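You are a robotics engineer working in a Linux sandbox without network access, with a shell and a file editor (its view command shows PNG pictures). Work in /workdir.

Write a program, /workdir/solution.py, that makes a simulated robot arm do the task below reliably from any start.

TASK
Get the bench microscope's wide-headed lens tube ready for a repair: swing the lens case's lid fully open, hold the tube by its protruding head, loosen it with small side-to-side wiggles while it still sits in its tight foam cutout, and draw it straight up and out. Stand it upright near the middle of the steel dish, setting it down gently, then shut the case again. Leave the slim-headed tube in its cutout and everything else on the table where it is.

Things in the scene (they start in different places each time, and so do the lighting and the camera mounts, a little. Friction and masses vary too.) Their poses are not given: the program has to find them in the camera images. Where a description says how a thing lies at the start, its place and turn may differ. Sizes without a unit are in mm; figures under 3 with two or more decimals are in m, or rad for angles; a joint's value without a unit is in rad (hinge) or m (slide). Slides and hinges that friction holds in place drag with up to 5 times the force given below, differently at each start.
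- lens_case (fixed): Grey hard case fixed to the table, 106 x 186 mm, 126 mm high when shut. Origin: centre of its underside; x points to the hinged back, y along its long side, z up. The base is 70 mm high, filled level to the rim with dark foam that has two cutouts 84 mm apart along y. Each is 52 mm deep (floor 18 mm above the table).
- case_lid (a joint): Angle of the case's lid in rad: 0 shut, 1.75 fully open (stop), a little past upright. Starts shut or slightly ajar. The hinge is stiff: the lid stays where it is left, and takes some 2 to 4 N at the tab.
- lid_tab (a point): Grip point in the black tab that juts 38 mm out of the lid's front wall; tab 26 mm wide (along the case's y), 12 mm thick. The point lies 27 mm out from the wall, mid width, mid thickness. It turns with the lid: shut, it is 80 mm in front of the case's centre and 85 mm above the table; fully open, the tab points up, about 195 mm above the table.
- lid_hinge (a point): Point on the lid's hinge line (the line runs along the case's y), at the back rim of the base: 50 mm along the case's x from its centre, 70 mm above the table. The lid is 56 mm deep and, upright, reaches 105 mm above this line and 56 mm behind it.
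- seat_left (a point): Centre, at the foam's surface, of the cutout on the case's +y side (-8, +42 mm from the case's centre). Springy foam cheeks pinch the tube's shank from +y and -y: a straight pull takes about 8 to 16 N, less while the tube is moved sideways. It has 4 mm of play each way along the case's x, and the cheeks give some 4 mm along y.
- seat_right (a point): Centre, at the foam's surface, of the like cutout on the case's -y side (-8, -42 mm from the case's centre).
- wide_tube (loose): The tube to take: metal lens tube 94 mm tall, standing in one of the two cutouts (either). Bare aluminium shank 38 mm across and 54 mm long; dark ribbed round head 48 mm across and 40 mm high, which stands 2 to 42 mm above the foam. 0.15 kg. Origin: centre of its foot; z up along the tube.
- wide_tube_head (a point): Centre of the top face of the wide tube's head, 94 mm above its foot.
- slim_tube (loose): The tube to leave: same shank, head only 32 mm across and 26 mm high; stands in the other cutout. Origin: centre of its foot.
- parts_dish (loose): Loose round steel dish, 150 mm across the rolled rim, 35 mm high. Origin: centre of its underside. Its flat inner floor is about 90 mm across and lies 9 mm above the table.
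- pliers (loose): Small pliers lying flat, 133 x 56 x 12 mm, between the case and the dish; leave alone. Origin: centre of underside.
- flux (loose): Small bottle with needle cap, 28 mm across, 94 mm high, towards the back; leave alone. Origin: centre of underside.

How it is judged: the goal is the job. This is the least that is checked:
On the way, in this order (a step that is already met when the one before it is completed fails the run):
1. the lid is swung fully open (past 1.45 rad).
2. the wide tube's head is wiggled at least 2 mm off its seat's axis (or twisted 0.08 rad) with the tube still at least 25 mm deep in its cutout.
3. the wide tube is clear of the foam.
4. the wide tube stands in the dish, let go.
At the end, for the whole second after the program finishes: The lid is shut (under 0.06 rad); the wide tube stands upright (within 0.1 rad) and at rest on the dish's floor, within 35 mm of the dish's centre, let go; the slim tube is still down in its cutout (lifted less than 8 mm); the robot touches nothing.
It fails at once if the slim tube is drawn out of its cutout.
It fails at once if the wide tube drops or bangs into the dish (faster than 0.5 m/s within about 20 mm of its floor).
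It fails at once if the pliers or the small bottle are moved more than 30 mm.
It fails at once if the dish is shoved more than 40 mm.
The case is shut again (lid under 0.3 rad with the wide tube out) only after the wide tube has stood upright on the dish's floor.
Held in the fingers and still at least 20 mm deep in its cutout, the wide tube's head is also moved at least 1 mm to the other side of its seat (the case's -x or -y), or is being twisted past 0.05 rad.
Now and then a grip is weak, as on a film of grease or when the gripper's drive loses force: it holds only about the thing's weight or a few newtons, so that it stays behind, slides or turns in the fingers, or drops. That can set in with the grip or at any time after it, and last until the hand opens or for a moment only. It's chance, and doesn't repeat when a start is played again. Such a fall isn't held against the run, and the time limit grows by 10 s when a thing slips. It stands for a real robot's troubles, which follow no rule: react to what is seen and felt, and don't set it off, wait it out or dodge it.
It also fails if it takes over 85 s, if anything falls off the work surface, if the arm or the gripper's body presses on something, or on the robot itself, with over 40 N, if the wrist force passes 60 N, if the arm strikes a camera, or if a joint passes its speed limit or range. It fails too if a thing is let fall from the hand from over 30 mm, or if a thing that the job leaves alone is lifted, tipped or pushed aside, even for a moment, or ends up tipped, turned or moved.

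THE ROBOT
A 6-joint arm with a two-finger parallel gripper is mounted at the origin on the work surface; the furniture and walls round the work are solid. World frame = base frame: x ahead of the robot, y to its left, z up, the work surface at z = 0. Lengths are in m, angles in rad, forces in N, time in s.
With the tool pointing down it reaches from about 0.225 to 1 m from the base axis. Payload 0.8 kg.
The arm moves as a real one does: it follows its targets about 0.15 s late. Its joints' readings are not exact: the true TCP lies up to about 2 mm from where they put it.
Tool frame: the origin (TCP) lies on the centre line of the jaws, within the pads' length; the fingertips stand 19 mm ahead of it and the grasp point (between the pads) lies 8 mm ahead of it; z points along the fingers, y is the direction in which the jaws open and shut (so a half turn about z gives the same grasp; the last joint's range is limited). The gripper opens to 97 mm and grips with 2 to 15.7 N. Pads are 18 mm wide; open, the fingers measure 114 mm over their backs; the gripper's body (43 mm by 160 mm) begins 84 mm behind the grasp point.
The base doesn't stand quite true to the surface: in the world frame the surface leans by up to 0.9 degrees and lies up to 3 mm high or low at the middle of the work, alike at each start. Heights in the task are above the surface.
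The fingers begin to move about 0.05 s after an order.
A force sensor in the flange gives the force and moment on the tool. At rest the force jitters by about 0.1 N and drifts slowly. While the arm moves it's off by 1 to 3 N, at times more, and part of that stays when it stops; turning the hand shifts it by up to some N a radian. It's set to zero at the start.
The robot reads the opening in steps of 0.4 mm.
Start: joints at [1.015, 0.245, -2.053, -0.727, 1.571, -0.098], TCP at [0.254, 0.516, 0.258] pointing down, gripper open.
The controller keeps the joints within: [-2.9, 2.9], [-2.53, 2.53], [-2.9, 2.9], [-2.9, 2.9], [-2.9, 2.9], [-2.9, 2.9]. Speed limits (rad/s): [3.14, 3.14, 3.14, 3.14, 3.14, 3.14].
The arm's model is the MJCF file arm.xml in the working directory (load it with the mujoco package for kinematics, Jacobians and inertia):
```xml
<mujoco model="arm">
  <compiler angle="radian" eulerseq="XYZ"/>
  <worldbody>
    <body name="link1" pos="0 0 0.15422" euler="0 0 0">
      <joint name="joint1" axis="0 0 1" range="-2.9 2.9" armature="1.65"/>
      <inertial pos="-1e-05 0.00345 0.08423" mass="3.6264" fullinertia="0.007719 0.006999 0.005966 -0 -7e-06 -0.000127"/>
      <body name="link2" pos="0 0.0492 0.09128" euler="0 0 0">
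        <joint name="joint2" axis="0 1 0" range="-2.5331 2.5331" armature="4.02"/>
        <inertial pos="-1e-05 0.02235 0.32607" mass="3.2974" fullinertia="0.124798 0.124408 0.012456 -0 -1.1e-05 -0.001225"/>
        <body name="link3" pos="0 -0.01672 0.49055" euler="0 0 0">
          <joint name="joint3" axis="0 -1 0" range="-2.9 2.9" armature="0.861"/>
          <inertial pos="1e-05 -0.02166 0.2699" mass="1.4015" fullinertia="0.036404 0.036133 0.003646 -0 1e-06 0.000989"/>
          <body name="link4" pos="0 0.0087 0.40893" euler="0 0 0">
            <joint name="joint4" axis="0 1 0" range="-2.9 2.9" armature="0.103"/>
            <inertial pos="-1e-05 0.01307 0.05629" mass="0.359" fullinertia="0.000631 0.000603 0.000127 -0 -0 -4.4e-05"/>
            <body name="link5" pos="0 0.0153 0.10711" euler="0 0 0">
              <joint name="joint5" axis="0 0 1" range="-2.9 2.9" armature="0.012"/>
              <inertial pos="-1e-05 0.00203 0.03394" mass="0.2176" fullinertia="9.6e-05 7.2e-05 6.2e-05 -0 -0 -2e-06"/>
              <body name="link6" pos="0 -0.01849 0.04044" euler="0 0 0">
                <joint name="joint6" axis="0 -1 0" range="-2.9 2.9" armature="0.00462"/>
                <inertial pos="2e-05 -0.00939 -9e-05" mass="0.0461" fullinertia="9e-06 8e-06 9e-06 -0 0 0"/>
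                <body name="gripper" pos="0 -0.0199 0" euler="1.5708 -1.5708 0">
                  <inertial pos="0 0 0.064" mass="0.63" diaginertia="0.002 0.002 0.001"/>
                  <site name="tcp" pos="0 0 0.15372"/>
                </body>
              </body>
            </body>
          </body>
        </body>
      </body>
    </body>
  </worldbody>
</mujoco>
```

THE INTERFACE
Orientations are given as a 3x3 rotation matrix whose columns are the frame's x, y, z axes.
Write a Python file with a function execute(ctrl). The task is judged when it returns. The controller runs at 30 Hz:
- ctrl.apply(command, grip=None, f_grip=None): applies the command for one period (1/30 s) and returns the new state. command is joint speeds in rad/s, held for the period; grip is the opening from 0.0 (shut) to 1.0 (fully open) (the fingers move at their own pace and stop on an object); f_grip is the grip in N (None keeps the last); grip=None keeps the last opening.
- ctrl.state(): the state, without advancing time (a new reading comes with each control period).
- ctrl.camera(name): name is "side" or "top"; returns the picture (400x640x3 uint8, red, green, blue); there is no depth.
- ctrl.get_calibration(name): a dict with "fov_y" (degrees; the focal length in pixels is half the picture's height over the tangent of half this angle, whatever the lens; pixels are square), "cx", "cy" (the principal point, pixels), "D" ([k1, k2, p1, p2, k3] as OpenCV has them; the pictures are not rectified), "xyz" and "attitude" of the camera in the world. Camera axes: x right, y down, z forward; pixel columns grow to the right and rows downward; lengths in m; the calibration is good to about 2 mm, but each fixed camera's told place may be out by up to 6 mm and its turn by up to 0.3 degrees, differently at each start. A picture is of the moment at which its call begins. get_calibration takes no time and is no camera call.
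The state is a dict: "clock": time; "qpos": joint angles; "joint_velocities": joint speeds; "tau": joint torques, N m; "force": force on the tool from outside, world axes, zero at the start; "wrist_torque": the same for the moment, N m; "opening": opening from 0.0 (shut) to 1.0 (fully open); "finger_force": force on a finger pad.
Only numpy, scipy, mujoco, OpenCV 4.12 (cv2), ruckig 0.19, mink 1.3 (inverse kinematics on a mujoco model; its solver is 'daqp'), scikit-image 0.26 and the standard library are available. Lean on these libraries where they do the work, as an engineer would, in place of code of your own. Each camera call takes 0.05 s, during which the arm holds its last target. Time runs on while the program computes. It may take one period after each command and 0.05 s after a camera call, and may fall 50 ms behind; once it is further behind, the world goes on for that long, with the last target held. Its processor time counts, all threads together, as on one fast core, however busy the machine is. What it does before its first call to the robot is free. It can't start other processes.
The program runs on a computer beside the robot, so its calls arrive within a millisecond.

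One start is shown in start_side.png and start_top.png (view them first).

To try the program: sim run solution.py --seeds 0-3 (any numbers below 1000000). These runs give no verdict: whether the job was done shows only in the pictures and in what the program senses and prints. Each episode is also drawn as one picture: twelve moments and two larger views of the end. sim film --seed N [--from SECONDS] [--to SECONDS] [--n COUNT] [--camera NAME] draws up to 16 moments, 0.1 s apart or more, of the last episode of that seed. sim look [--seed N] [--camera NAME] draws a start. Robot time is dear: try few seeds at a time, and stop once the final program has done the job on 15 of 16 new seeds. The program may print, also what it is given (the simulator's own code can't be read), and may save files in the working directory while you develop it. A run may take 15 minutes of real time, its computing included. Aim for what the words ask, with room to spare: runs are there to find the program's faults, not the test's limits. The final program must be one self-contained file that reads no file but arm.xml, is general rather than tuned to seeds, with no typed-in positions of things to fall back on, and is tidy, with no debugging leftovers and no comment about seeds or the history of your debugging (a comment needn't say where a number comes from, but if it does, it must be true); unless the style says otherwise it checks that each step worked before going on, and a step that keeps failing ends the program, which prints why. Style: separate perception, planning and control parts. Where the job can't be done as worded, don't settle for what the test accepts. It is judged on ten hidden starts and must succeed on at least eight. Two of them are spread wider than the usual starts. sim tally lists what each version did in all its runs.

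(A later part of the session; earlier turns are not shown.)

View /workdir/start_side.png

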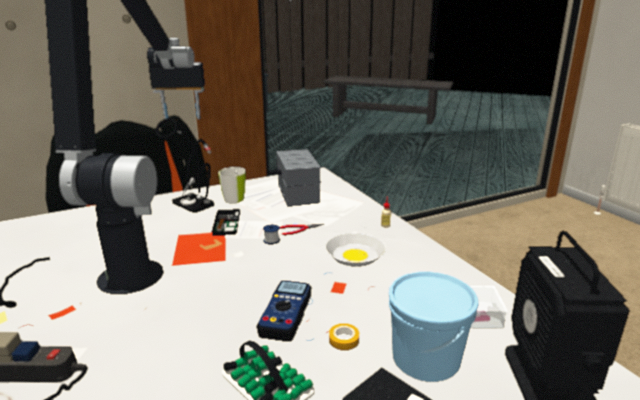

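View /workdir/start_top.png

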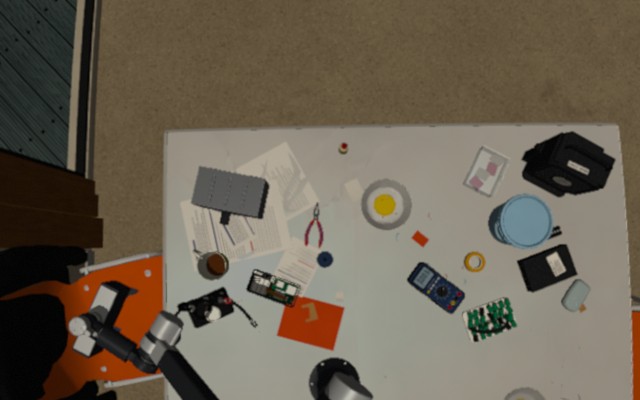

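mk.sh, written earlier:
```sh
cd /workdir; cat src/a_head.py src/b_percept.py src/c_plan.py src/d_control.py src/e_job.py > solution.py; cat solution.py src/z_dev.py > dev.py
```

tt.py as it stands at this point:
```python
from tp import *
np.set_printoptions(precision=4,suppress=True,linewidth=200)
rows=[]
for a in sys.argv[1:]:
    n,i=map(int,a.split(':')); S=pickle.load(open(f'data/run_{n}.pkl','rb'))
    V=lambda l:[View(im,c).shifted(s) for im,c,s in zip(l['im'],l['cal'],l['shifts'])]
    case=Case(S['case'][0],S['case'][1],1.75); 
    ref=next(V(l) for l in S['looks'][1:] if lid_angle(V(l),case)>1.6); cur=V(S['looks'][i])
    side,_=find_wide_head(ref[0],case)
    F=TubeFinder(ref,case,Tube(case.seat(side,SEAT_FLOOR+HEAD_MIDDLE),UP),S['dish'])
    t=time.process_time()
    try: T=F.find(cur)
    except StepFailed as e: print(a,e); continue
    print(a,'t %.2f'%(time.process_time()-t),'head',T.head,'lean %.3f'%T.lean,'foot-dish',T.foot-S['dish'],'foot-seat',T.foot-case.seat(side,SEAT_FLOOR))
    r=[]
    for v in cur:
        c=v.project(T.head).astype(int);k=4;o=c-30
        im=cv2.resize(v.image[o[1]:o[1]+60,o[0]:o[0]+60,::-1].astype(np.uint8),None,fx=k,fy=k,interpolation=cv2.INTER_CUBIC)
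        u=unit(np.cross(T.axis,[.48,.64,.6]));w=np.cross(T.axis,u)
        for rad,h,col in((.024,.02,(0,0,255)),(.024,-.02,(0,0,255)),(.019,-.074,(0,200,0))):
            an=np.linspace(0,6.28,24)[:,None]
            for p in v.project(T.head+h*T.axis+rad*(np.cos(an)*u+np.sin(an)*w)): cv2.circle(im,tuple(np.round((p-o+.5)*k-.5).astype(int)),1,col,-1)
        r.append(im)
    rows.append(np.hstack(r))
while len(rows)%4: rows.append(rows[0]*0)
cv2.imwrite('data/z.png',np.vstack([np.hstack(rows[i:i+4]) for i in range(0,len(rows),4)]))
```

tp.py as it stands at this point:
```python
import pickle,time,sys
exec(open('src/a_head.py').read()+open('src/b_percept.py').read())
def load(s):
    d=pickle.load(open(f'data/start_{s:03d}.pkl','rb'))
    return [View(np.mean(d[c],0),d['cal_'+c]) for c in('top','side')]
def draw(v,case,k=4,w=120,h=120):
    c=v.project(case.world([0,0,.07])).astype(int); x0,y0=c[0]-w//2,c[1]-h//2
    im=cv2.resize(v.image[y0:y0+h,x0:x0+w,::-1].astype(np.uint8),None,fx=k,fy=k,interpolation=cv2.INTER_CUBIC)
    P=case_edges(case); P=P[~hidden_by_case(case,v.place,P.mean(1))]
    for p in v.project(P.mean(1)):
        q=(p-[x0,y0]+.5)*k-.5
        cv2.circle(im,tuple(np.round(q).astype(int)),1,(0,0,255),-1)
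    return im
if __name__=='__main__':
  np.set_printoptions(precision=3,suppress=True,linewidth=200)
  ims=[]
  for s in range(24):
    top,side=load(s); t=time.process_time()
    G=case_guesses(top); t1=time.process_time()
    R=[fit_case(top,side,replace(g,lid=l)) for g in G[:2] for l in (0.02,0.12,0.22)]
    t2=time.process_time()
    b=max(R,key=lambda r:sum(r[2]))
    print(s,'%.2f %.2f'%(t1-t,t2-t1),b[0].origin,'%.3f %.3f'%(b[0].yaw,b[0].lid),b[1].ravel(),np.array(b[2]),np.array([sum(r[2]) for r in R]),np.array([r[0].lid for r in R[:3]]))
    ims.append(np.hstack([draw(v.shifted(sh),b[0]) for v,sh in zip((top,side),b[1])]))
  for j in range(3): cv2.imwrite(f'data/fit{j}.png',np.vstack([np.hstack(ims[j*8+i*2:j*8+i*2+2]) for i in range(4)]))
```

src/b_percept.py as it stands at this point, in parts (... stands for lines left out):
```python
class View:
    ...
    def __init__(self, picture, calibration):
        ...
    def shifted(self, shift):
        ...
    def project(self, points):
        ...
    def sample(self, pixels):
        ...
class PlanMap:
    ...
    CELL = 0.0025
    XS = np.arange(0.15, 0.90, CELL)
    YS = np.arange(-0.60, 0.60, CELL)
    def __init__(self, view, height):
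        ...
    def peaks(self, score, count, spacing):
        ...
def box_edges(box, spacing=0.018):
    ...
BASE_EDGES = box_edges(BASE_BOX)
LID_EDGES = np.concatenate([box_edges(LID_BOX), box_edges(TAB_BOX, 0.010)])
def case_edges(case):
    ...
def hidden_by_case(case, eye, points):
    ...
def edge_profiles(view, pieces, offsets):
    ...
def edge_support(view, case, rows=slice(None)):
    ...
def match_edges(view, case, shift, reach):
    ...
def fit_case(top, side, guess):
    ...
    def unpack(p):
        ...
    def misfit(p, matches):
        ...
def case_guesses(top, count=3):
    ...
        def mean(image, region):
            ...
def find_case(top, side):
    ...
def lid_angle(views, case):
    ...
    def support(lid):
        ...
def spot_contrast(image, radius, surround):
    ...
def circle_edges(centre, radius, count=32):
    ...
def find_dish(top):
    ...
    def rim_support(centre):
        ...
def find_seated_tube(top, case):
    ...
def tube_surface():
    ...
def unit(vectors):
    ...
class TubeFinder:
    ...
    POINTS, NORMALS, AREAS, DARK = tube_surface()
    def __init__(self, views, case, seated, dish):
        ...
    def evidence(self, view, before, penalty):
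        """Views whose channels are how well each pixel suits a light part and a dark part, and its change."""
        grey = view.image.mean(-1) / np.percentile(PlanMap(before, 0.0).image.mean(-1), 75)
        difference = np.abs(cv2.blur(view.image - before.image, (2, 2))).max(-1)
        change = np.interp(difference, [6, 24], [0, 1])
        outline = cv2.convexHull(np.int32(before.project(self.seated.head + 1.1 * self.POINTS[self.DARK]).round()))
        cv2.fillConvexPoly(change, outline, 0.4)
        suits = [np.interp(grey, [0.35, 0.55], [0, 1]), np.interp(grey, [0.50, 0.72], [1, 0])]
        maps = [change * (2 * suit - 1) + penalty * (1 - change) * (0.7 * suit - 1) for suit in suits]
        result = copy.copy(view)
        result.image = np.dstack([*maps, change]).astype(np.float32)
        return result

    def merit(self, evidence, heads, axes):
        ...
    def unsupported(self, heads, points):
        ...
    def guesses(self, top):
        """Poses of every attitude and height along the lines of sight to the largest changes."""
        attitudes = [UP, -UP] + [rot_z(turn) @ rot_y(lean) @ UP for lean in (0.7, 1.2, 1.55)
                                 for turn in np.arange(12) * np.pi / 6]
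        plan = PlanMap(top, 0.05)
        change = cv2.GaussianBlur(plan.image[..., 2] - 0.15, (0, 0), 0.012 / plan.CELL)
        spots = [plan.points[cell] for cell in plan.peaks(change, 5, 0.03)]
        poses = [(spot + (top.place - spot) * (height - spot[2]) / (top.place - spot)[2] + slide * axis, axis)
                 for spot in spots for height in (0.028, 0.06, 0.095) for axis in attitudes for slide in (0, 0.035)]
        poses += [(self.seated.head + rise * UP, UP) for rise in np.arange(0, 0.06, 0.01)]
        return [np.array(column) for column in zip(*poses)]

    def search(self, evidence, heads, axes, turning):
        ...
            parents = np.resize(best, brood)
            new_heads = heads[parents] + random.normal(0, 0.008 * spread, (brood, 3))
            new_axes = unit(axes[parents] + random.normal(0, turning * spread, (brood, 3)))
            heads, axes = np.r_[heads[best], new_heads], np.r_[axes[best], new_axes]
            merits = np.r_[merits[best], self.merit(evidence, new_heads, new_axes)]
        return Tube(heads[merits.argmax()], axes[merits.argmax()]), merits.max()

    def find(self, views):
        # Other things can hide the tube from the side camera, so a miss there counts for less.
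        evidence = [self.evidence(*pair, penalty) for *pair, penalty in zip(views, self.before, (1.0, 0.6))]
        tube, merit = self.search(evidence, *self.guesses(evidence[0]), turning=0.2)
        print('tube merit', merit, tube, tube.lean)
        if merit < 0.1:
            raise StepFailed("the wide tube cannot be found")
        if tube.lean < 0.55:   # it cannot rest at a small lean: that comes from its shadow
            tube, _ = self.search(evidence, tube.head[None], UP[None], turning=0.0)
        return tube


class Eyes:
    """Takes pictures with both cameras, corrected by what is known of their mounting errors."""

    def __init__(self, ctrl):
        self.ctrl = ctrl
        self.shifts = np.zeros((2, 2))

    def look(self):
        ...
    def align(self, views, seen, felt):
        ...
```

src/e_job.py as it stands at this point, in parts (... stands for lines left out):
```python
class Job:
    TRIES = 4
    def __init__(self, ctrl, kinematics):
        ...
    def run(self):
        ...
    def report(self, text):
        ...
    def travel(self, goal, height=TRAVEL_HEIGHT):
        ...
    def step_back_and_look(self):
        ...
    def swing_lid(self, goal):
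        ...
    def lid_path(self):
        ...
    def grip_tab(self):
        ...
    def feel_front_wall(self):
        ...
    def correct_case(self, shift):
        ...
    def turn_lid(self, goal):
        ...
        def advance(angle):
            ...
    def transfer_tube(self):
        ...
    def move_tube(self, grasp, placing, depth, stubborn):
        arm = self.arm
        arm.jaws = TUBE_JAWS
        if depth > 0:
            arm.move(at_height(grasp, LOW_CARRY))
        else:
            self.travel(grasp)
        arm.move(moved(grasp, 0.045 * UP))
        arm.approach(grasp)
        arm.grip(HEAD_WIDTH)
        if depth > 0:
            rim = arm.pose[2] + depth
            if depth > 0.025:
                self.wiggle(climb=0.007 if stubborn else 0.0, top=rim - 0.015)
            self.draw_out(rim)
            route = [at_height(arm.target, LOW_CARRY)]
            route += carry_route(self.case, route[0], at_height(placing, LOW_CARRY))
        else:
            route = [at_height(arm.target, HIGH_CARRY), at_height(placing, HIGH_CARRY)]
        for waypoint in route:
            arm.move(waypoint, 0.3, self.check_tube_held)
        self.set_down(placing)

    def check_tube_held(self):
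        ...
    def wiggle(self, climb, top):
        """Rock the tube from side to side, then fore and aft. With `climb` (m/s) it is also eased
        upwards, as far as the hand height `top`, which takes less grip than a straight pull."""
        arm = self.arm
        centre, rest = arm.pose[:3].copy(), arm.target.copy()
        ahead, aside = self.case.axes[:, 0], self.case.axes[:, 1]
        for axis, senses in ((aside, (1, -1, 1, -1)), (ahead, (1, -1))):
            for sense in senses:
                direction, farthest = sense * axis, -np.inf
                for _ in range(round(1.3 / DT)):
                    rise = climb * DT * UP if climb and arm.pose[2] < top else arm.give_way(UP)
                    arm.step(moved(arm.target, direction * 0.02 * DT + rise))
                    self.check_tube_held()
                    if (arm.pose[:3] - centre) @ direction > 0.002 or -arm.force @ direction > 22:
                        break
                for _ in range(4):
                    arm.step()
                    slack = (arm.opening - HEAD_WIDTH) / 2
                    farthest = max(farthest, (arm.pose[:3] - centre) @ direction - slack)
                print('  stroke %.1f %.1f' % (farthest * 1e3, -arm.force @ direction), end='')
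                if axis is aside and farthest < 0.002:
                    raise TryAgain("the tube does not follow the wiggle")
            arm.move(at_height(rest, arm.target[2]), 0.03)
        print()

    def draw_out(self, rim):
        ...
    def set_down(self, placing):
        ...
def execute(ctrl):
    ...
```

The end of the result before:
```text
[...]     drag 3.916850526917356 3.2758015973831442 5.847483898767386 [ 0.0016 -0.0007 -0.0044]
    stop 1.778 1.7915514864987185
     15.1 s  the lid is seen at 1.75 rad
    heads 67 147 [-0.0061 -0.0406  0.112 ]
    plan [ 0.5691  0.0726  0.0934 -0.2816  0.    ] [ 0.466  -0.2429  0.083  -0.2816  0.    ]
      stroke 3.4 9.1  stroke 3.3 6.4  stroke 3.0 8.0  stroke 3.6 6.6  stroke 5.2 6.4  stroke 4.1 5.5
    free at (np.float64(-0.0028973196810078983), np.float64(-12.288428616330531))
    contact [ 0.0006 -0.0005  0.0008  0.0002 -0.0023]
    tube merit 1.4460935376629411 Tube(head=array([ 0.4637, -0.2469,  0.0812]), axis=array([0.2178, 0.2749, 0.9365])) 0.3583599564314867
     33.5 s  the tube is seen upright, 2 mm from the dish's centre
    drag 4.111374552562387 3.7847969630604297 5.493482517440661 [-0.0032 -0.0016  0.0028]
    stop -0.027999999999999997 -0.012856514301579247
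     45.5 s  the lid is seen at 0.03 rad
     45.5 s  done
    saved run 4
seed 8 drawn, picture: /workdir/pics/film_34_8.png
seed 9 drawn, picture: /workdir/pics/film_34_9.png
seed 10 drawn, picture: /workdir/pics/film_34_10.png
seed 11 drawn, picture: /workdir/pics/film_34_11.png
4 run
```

```bash
cd /workdir; python - <<'E'
s=open('tt.py').read()
s=s.replace("""    side,_=find_wide_head(ref[0],case)
    F=TubeFinder(ref,case,Tube(case.seat(side,SEAT_FLOOR+HEAD_MIDDLE),UP),S['dish'])""","""    seated=find_seated_tube(ref[0],case); side=np.sign(case.local(seated.head)[1])
    F=TubeFinder(ref,case,seated,S['dish'])""").replace("k=4;o=c-30","k=4;o=c-30").replace("    rows.append(np.hstack(r))","""    if len(sys.argv)<4:
        for v,b,p in zip(cur,ref,(1,.6)):
            c=v.project(T.head).astype(int);o=c-30;e=F.evidence(v,b,p).image[o[1]:o[1]+60,o[0]:o[0]+60]
            rows.append(np.hstack([cv2.resize(np.dstack([e[...,j]*127+128]*3).astype(np.uint8),None,fx=4,fy=4) for j in(0,1)]))
        rows.append(np.hstack([cv2.resize(v.image[o[1]:o[1]+60,o[0]:o[0]+60,::-1].astype(np.uint8),None,fx=4,fy=4,interpolation=cv2.INTER_CUBIC) for v in cur for o in [v.project(T.head).astype(int)-30]]))
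    rows.append(np.hstack(r))""")
open('tt.py','w').write(s)
E
python tt.py 7:3 6:3; sim tally
```

View /workdir/data/z.png

View /workdir/pics/film_34_10.png

```text
heads 65 147 [-0.0071 -0.0412  0.112 ]
tube merit 1.3962601041909248 Tube(head=array([ 0.4618, -0.2977,  0.0397]), axis=array([0.3574, 0.8738, 0.3299])) 1.234592839393296
7:3 t 0.96 head [ 0.4618 -0.2977  0.0397] lean 1.235 foot-dish [-0.0126 -0.0388  0.0063] foot-seat [-0.0473 -0.5356 -0.0037]
heads 74 152 [-0.0067 -0.0432  0.112 ]
tube merit 1.1396442369829853 Tube(head=array([0.6408, 0.0813, 0.0784]), axis=array([0.3811, 0.0318, 0.924 ])) 0.3923974286282838
6:3 t 0.96 head [0.651  0.0839 0.0823] lean 0.000 foot-dish [ 0.0022 -0.0007 -0.0007] foot-seat [ 0.2046  0.3926 -0.0068]
version 1, probe.py: 2 runs, on seeds 0-1; peak wrist force 0 N, highest fall 0 mm, largest shift of a thing to be left alone 0 mm
version 2, probe.py: 22 runs, on seeds 2-23; peak wrist force 0 N, highest fall 0 mm, largest shift of a thing to be left alone 0 mm
version 3, exp.py: 2 runs, on seeds 0-1; peak wrist force 30 N, highest fall 0 mm, largest shift of a thing to be left alone 0 mm
version 4, dev.py: 2 runs, on seeds 2-3; peak wrist force 17 N, highest fall 0 mm, largest shift of a thing to be left alone 0 mm
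version 5, exp.py: 2 runs, on seeds 6-7; peak wrist force 20 N, highest fall 3 mm, largest shift of a thing to be left alone 0 mm
version 6, dev.py: 4 runs, on seeds 8-11; peak wrist force 31 N, highest fall 0 mm, largest shift of a thing to be left alone 0 mm
The program as it stands hasn't run.
```

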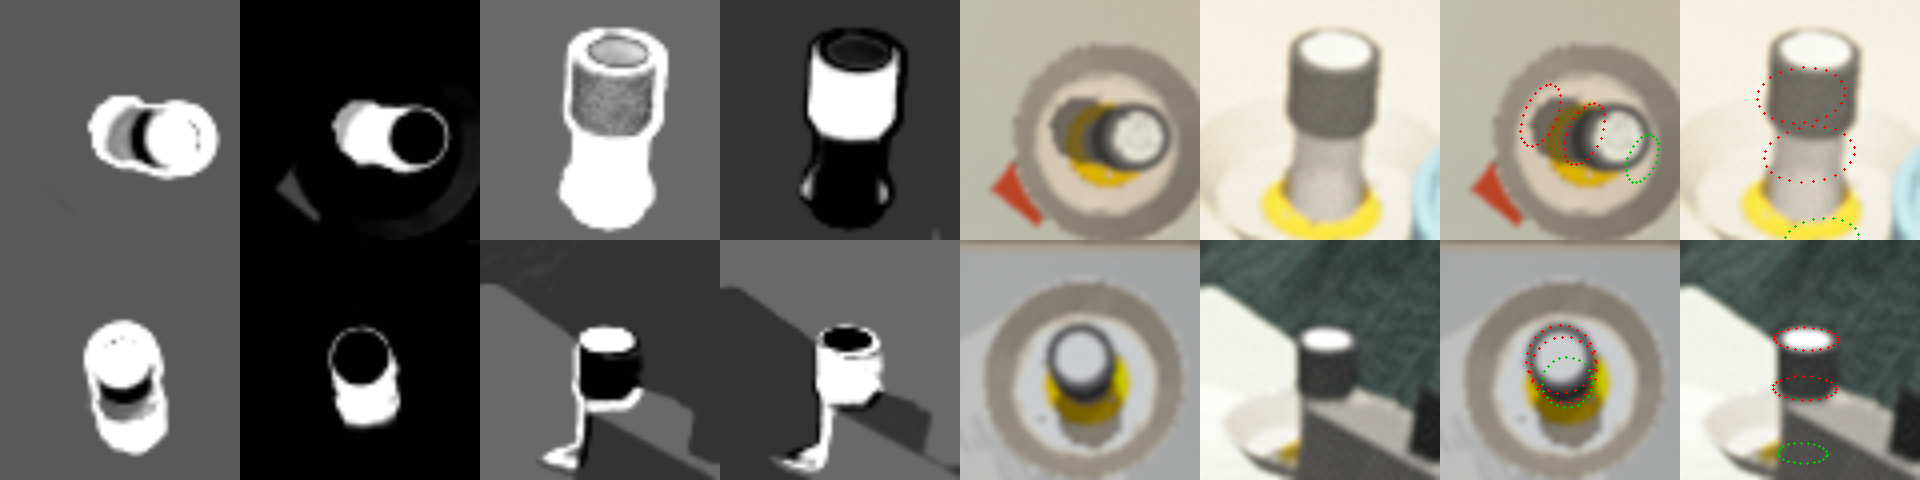

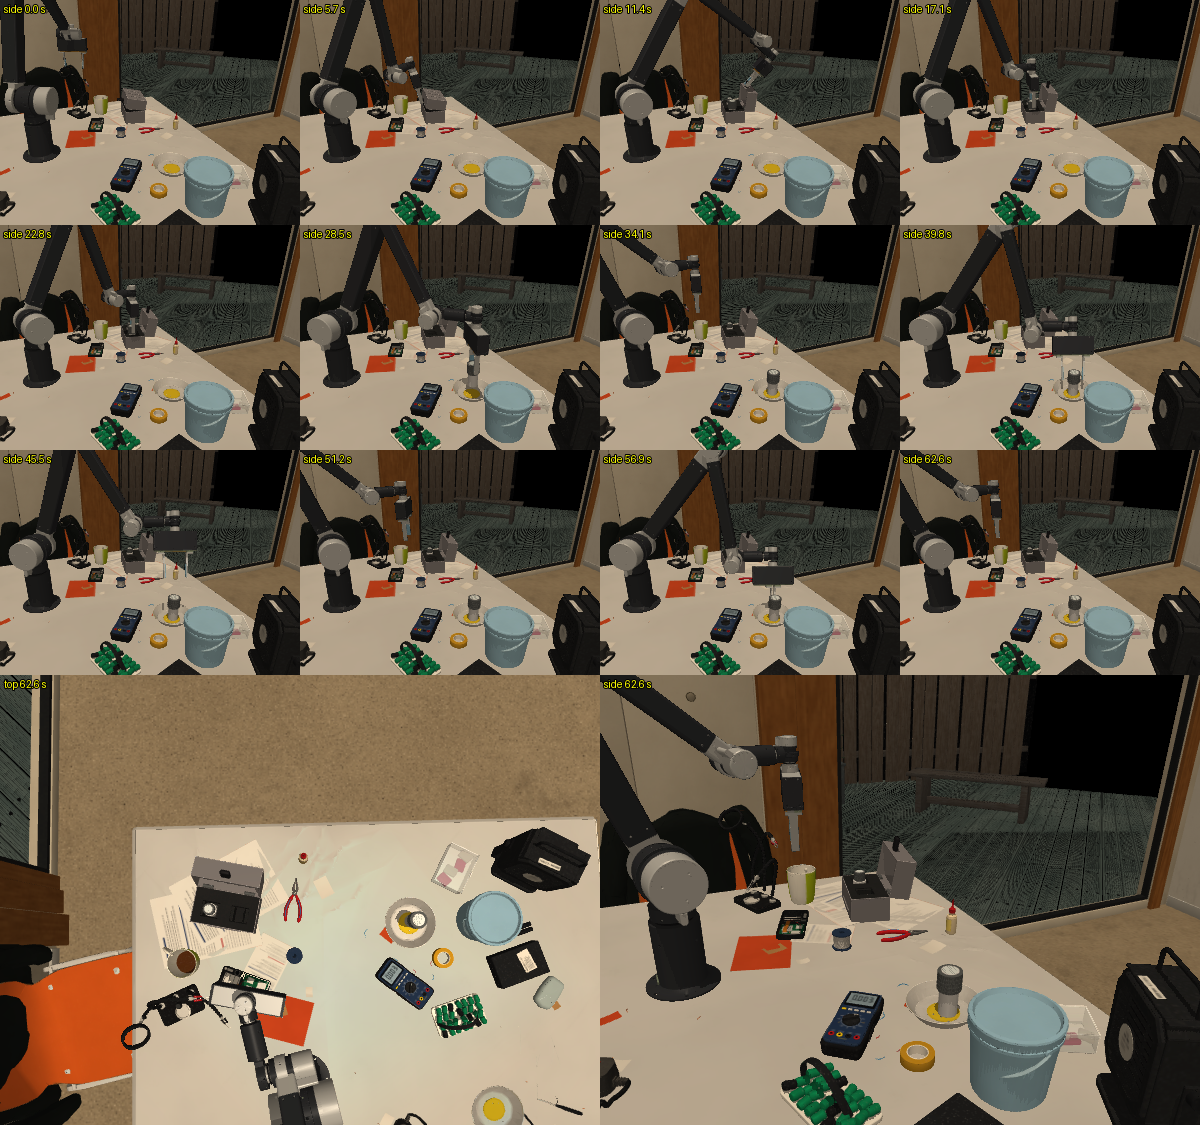

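```bash
cd /workdir; python pl.py data/run_6.pkl; cat > t8.py <<'E'
from tp import *
np.set_printoptions(precision=3,suppress=True)
top=View(cv2.imread('start_top.png')[...,::-1],pickle.load(open('data/start_000.pkl','rb'))['cal_top'])
for s in (0,1,2,5):
    top,side=load(s)
    def mask(v):
        i=v.image; m=((i[...,2]>1.2*i[...,0])&(i[...,1]>1.1*i[...,0])&(i[...,2]>110)).astype(np.uint8)
        n,l,st,c=cv2.connectedComponentsWithStats(m); return (l==1+st[1:,4].argmax()).astype(np.uint8)
    M=[cv2.morphologyEx(mask(v),cv2.MORPH_CLOSE,np.ones((5,5))) for v in (top,side)]
    def cost(p):
        c=0
        for v,m in zip((top,side),M):
            P=np.r_[circle_edges(np.r_[p[:2],p[2]],p[3],64)[:,0],circle_edges(np.r_[p[:2],0],p[4],64)[:,0]]
            im=np.zeros_like(m);cv2.fillConvexPoly(im,cv2.convexHull(np.int32(v.project(P)*16)),1,shift=4);c+=(im!=m).sum()
        return c
    r=optimize.differential_evolution(cost,[(.3,.55),(-.6,-.4),(.1,.22),(.05,.1),(.04,.1)],seed=0,maxiter=40,popsize=10);print(r.x,r.fun)
E
python t8.py
```

View /workdir/data/plot.png

```text
[ 0.447 -0.532  0.133  0.072  0.057] 622.0
[ 0.444 -0.545  0.1    0.066  0.052] 2737.0
[ 0.449 -0.536  0.138  0.073  0.052] 592.0
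[ 0.434 -0.553  0.1    0.063  0.05 ] 2894.0
```

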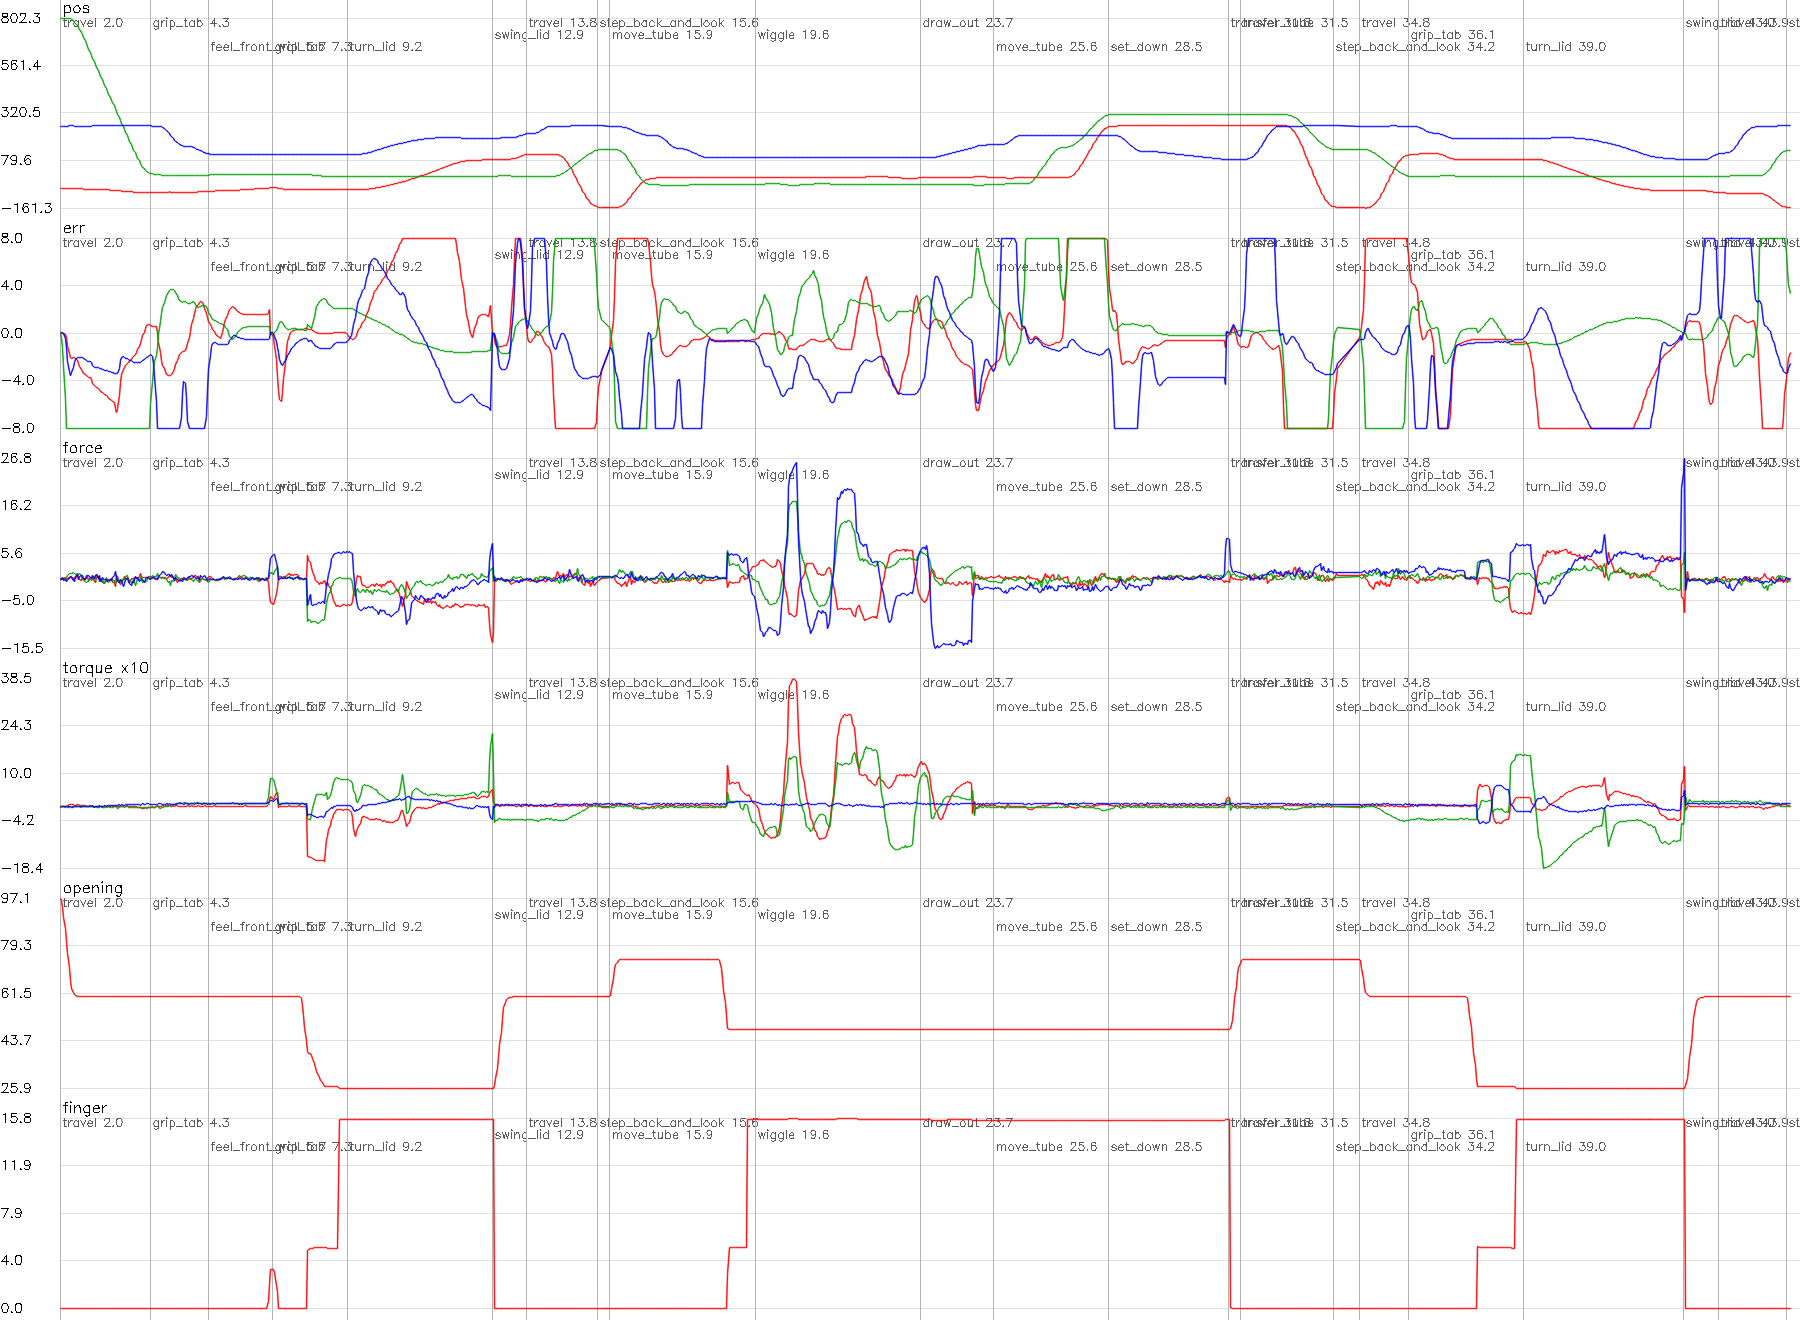

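```bash
cd /workdir; python - <<'E'
s=open('src/b_percept.py').read()
i=s.index("    def find(self, views):"); j=s.index("class Eyes:")
s=s[:i]+'''    @staticmethod
    def shows_top_face(top, tube):
        """Whether the top camera sees a light disc, dark all round, on top of a standing tube."""
        nearby = np.array(list(itertools.product(np.linspace(-0.006, 0.006, 9), repeat=2)))
        centres = tube.head + np.c_[nearby, np.full(len(nearby), HEAD_HEIGHT / 2)]
        disc, ring = (top.sample(top.project(centres[:, None] + circle_edges(0, radius, 16)[:, 0])).mean(-1)
                      for radius in (0.012, 0.0215))
        contrast = np.sort(1 - ring / (disc + 1), axis=1)[:, 1].max()
        print('top face', contrast)
        return contrast > 0.1

    def find(self, views):
        # Other things can hide the tube from the side camera, so a miss there counts for less.
        evidence = [self.evidence(*pair, penalty) for *pair, penalty in zip(views, self.before, (1.0, 0.6))]
        heads, axes = self.guesses(evidence[0])
        # Standing is tried first, because a standing tube and its shadow can pass for a lying one.
        standing, merit = self.search(evidence, heads[axes[:, 2] == 1], axes[axes[:, 2] == 1], turning=0.0)
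        print('standing', merit, standing.head)
        if self.shows_top_face(views[0], standing):
            return standing
        tube, merit = self.search(evidence, heads, axes, turning=0.2)
        print('tube merit', merit, tube, tube.lean)
        if merit < 0.1:
            raise StepFailed("the wide tube cannot be found")
        return standing if tube.lean < 0.4 else tube


'''+s[j:]
s=s.replace('''        grey = view.image.mean(-1) / np.percentile(PlanMap(before, 0.0).image.mean(-1), 75)
''','''        colour = view.image / np.percentile(PlanMap(before, 0.0).image, 75, axis=(0, 1))
        grey = colour.mean(-1)
        plain = np.interp(np.ptp(colour, axis=-1) / (grey + 0.1), [0.4, 0.8], [1, 0])
''').replace("suits = [np.interp(grey, [0.35, 0.55], [0, 1]), np.interp(grey, [0.50, 0.72], [1, 0])]","suits = [plain * np.interp(grey, [0.35, 0.55], [0, 1]), plain * np.interp(grey, [0.50, 0.72], [1, 0])]")
s=s.replace('''        poses += [(self.seated.head + rise * UP, UP) for rise in np.arange(0, 0.06, 0.01)]
''','''        poses += [(self.seated.head + rise * UP, UP) for rise in np.arange(0, 0.06, 0.01)]
        poses += [(self.dish + HEAD_MIDDLE * UP, UP)]
''')
open('src/b_percept.py','w').write(s)
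s=open('src/e_job.py').read()
s=s.replace("climb=0.007 if stubborn else 0.0","climb=0.008 if stubborn else 0.003")
s=s.replace('''        """Rock the tube from side to side, then fore and aft. With `climb` (m/s) it is also eased
        upwards, as far as the hand height `top`, which takes less grip than a straight pull."""''','''        """Rock the tube from side to side, then fore and aft, while easing it upwards at `climb` (m/s)
        no further than the hand height `top`. That takes less grip than a straight pull."""''')
s=s.replace("rise = climb * DT * UP if climb and arm.pose[2] < top else arm.give_way(UP)\n                    arm.step(moved(arm.target, direction * 0.02 * DT + rise))","rise = climb * UP * (arm.pose[2] < top)\n                    arm.step(moved(arm.target, (0.02 * direction + rise) * DT))")
open('src/e_job.py','w').write(s)
E
OMP_NUM_THREADS=1 python tt.py 0:2 1:2 2:2 3:2 4:3 5:3 6:3 7:3 7:4 7:6 0:1 1:1 2:1 3:1 4:2 5:2 6:2 7:2| grep -v heads | cut -c1-140
```

View /workdir/data/z.png

```text
standing 1.2010778114141187 [0.5719 0.2047 0.0801]
top face 0.3353619
0:2 t 0.18 head [0.5719 0.2047 0.0801] lean 0.000 foot-dish [-0.0027  0.0017 -0.0029] foot-seat [ 0.0459  0.3184 -0.0109]
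standing 1.4557115152721007 [ 0.5443 -0.2017  0.082 ]
top face 0.52138937
1:2 t 0.17 head [ 0.5443 -0.2017  0.082 ] lean 0.000 foot-dish [-0.0023 -0.0025 -0.001 ] foot-seat [-0.0346 -0.3845 -0.0119]
standing 0.14230860510613827 [ 0.4311 -0.0757  0.069 ]
top face -0.12317228
tube merit 1.5269558757894033 Tube(head=array([ 0.4468, -0.0702,  0.0232]), axis=array([0.9339, 0.3349, 0.1251])) 1.4453296885399975
2:2 t 0.47 head [ 0.4468 -0.0702  0.0232] lean 1.445 foot-dish [-0.1552  0.0809  0.0049] foot-seat [-0.0859 -0.217  -0.0045]
standing 0.09575167033538694 [0.4473 0.1164 0.0846]
top face 0.05963081
tube merit 1.7153520133453333 Tube(head=array([0.4781, 0.1341, 0.0337]), axis=array([ 0.9335,  0.3586, -0.0078])) 1.5785503960417986
3:2 t 0.48 head [0.4781 0.1341 0.0337] lean 1.579 foot-dish [-0.0487 -0.0102  0.0253] foot-seat [-0.1131  0.2255  0.0167]
standing 1.398860309054793 [ 0.4671 -0.2417  0.0842]
top face 0.5365393
4:3 t 0.16 head [ 0.4671 -0.2417  0.0842] lean 0.000 foot-dish [0.0011 0.0012 0.0012] foot-seat [-0.0997 -0.3135 -0.0092]
standing 1.2851358902094898 [ 0.5324 -0.2128  0.0784]
top face 0.43392694
5:3 t 0.17 head [ 0.5324 -0.2128  0.0784] lean 0.000 foot-dish [ 0.0005 -0.0012 -0.0046] foot-seat [ 0.0133 -0.4338 -0.0136]
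standing 0.917700828536658 [0.6518 0.0844 0.0818]
top face 0.44820547
6:3 t 0.17 head [0.6518 0.0844 0.0818] lean 0.000 foot-dish [ 0.0029 -0.0002 -0.0012] foot-seat [ 0.2054  0.3931 -0.0073]
standing 1.2812140243188908 [ 0.4497 -0.321   0.0829]
top face 0.44472152
7:3 t 0.17 head [ 0.4497 -0.321   0.0829] lean 0.000 foot-dish [ 0.0018  0.0025 -0.0001] foot-seat [-0.0329 -0.4943 -0.01  ]
standing 1.260865709013221 [ 0.4512 -0.3236  0.0819]
top face 0.46996415
7:4 t 0.16 head [ 0.4512 -0.3236  0.0819] lean 0.000 foot-dish [ 0.0032 -0.0001 -0.0011] foot-seat [-0.0315 -0.4969 -0.011 ]
standing 1.2637313196756657 [ 0.4531 -0.3273  0.0839]
top face 0.47877192
7:6 t 0.16 head [ 0.4531 -0.3273  0.0839] lean 0.000 foot-dish [ 0.0052 -0.0038  0.0009] foot-seat [-0.0295 -0.5005 -0.0091]
standing 0.28226403457262544 [ 0.5264 -0.1149  0.0897]
top face 0.48180175
0:1 t 0.16 head [ 0.5264 -0.1149  0.0897] lean 0.000 foot-dish [-0.0482 -0.3179  0.0067] foot-seat [ 0.0004 -0.0012 -0.0013]
standing 0.2659162101869889 [0.5811 0.1842 0.092 ]
top face 0.56928027
1:1 t 0.16 head [0.5811 0.1842 0.092 ] lean 0.000 foot-dish [0.0346 0.3833 0.009 ] foot-seat [ 0.0023  0.0013 -0.002 ]
standing 0.1799015865930729 [0.4643 0.1228 0.0898]
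top face 0.488281
2:1 t 0.16 head [0.4643 0.1228 0.0898] lean 0.000 foot-dish [-0.0686  0.2987  0.0068] foot-seat [ 0.0007  0.0008 -0.0026]
standing 0.25224537049336143 [ 0.5226 -0.1194  0.0913]
top face 0.4856091
3:1 t 0.16 head [ 0.5226 -0.1194  0.0913] lean 0.000 foot-dish [ 0.0649 -0.2372  0.0083] foot-seat [ 0.0005 -0.0015 -0.0003]
standing 0.28206537679012406 [0.569  0.073  0.0925]
top face 0.6026368
4:2 t 0.16 head [0.569  0.073  0.0925] lean 0.000 foot-dish [0.103  0.3159 0.0095] foot-seat [ 0.0021  0.0012 -0.0009]
standing 0.24925369017056886 [0.5208 0.2226 0.0924]
top face 0.5147546
5:2 t 0.15 head [0.5208 0.2226 0.0924] lean 0.000 foot-dish [-0.0111  0.4342  0.0094] foot-seat [0.0017 0.0017 0.0003]
standing 0.3064323433447854 [ 0.4475 -0.3095  0.0908]
top face 0.5828744
6:2 t 0.16 head [ 0.4475 -0.3095  0.0908] lean 0.000 foot-dish [-0.2014 -0.3942  0.0078] foot-seat [ 0.0011 -0.0009  0.0017]
standing 0.2507077653441603 [0.4837 0.1746 0.0909]
top face 0.5415826
7:2 t 0.16 head [0.4837 0.1746 0.0909] lean 0.000 foot-dish [0.0357 0.4981 0.0079] foot-seat [ 0.001   0.0013 -0.002 ]
```

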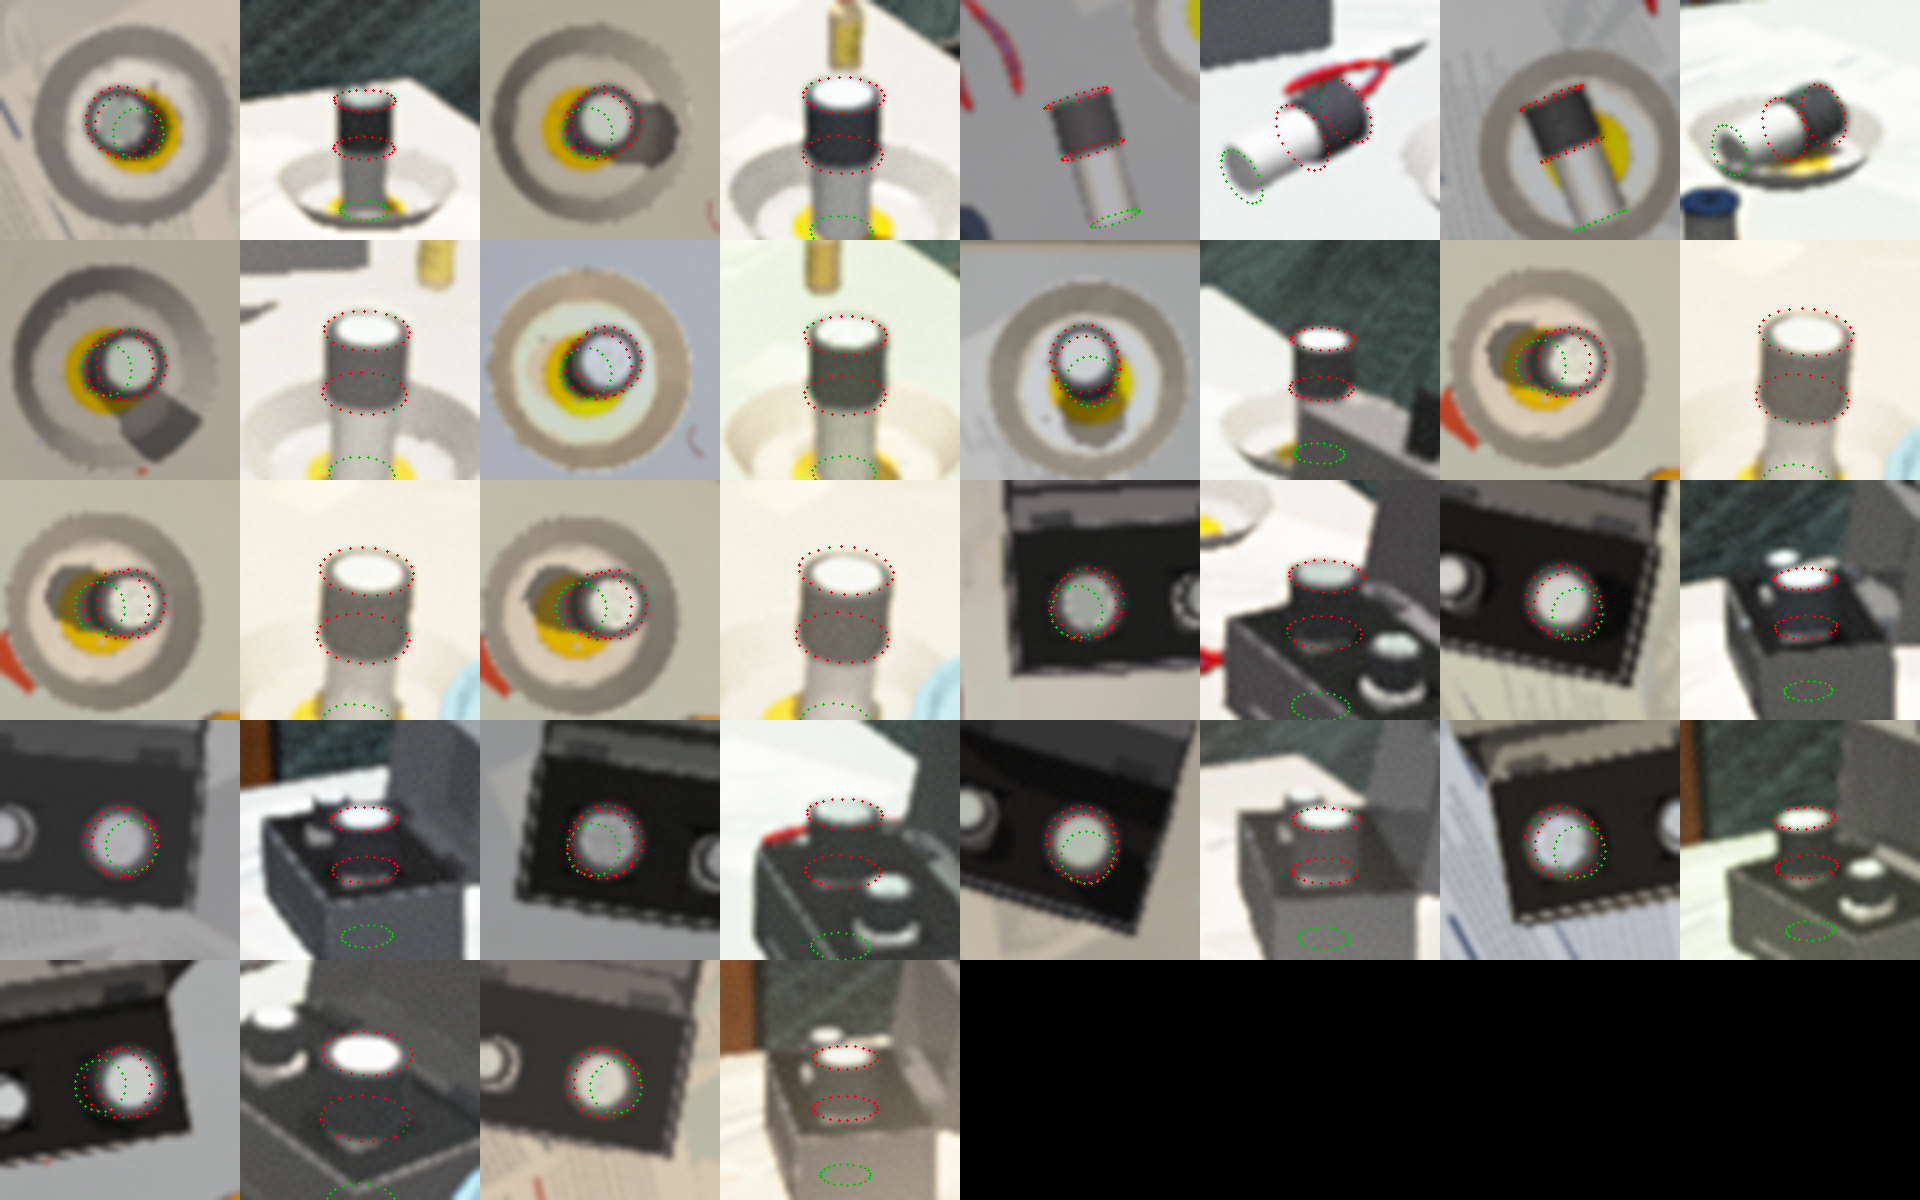

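```bash
cd /workdir; python - <<'E'
s=open('src/b_percept.py').read()
s=s.replace("return contrast > 0.1","return contrast > 0.18").replace("if self.shows_top_face(views[0], standing):","if merit > 0.05 and self.shows_top_face(views[0], standing):")
open('src/b_percept.py','w').write(s)
E
sh mk.sh
cat > src/f1.py <<'E'
# test: tab gripped with a third of the force, as if the hinge dragged three times as much
_tl=Job.turn_lid
def _turn(self,goal):
    self.arm.grip_force=4.5
    return _tl(self,goal)
Job.turn_lid=_turn
_do=Job.draw_out
_n=[0]
def _draw(self,rim):
    _n[0]+=1
    if _n[0]==1:
        arm=self.arm; st=arm.step
        def step(t=None):
            if arm.pose[2]>rim-0.028: arm.grip_force=2.0
            st(t)
        arm.step=step
        try: return _do(self,rim)
        finally: del arm.step
    return _do(self,rim)
Job.draw_out=_draw
E
cat > src/f3.py <<'E'
_sd=Job.set_down
_n=[0]
def _set_down(self,placing):
    _n[0]+=1
    if _n[0]>1: return _sd(self,placing)
    arm=self.arm; xy=self.dish[:2]+LAY[:2]; yaw=LAY[2]
    arm.move(hand_pose(np.r_[xy,.2],yaw,LAY[3]))
    arm.move(hand_pose(np.r_[xy,.085],yaw,LAY[3]),.2)
    arm.touch(-UP,.06,.04,2.5)
    arm.release(.09); arm.wait(.3)
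Job.set_down=_set_down
E
cat dev.py src/f1.py > exp.py; sim run exp.py --seeds 9
(cat dev.py; echo "LAY=np.array([-.10,.10,.3,1.0])"; cat src/f3.py) > exp.py;  sim run exp.py --seeds 6
```

```text
seed 9: ran (60.96 s, 2.26 s of it while the program computed)
  peaks (forces smoothed over 0.04 s; joint_speed as a share of its limit): {'wrist_N': 15.34, 'joint_speed': 0.52}
  printed:
    Case(origin=array([ 0.4487, -0.2581, -0.0029]), yaw=np.float64(0.16283213163315333), lid=np.float64(0.20027935510642902)) [0.65   0.0925 0.009 ]
    correct [-0.0024  0.      0.    ]
    correct [-0.     -0.0076  0.    ]
    drag 5.387917404895605 4.89720771168736 6.776597054749596 [ 0.001  -0.0012 -0.0038]
     14.0 s  the tab slipped out of the fingers
     17.0 s  the lid is seen at 1.75 rad
    heads 73 152 [-0.0067 -0.0432  0.112 ]
    plan [ 0.4479 -0.3096  0.0891  0.1628  0.    ] [0.6488 0.0847 0.083  0.1628 0.    ]
      stroke 3.2 5.7  stroke 3.5 12.7  stroke 3.8 7.4  stroke 3.2 10.7  stroke 4.3 5.0  stroke 4.5 4.6
     26.6 s  the tube slipped out of the fingers
    standing 0.4674070164683601 [ 0.4466 -0.3108  0.1127]
    top face 0.594254
     29.1 s  the tube is seen upright, 444 mm from the dish's centre
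    plan [ 0.4466 -0.3108  0.1127  0.1628  0.    ] [0.6488 0.0847 0.083  0.1628 0.    ]
      stroke 3.9 6.1  stroke 4.6 8.8  stroke 4.2 6.0  stroke 2.7 9.1  stroke 3.6 1.5  stroke 4.5 3.1
    free at (np.float64(-0.002757624013377785), np.float64(-14.016970610201406))
    contact [ 0.0008  0.0003 -0.0004  0.0003 -0.0027]
    standing 0.9464719575314315 [0.6507 0.0843 0.0815]
    top face 0.4392386
     47.0 s  the tube is seen upright, 2 mm from the dish's centre
    drag 4.689634465010816 4.89720771168736 6.597031335477602 [-0.001   0.0008  0.0019]
     59.5 s  the lid is seen at 0.01 rad
     59.5 s  done
    saved run 8
seed 9 drawn, picture: /workdir/pics/film_35_9.png
1 run
seed 6: ran (60.72 s, 1.92 s of it while the program computed)
  peaks (forces smoothed over 0.04 s; joint_speed as a share of its limit): {'wrist_N': 21.76, 'joint_speed': 0.56}
  printed:
    Case(origin=array([0.4772, 0.1666, 0.0004]), yaw=np.float64(-0.0843182415350368), lid=np.float64(0.09002810459406665)) [ 0.535 -0.175  0.009]
    correct [-0.0018  0.      0.    ]
    correct [ 0.     -0.0036  0.    ]
    drag 5.230076243854484 5.155733658591741 6.39432692710754 [ 0.0009  0.0031 -0.0048]
    stop 1.7346666666666666 1.7412029375961855
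     14.1 s  the lid is seen at 1.75 rad
    heads 68 153 [-0.0074 -0.0408  0.112 ]
    plan [ 0.4643  0.1231  0.0924 -0.0843  0.    ] [ 0.5329 -0.1784  0.083  -0.0843  0.    ]
      stroke 3.0 9.1  stroke 3.5 6.2  stroke 3.4 8.7  stroke 4.0 8.2  stroke 4.4 5.9  stroke 5.9 5.0
    free at (np.float64(-0.002492769157267677), np.float64(-13.298850368319561))
    standing 0.11608876499414168 [ 0.419  -0.0811  0.069 ]
    top face 0.026162922
    tube merit 1.5041598135295298 Tube(head=array([ 0.445 , -0.0733,  0.0223]), axis=array([0.9342, 0.3359, 0.1202])) 1.4502822031554268
     33.0 s  the tube is seen lying, 176 mm from the dish's centre
    plan [ 0.445  -0.0733  0.0253 -2.7964 -0.4351] [ 0.5329 -0.1784  0.083  -0.4231  1.0152]
    contact [ 0.0006 -0.      0.002   0.0008 -0.002 ]
    standing 1.1489192196597646 [ 0.5373 -0.1794  0.0803]
    top face 0.39570558
     48.9 s  the tube is seen upright, 4 mm from the dish's centre
    drag 4.14234588382759 5.155733658591741 6.148910451255992 [-0.0021  0.0004  0.0025]
    stop -0.010666666666666658 0.0009830555715240469
     59.2 s  the lid is seen at 0.00 rad
     59.2 s  done
    saved run 9
seed 6 drawn, picture: /workdir/pics/film_36_6.png
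1 run
```

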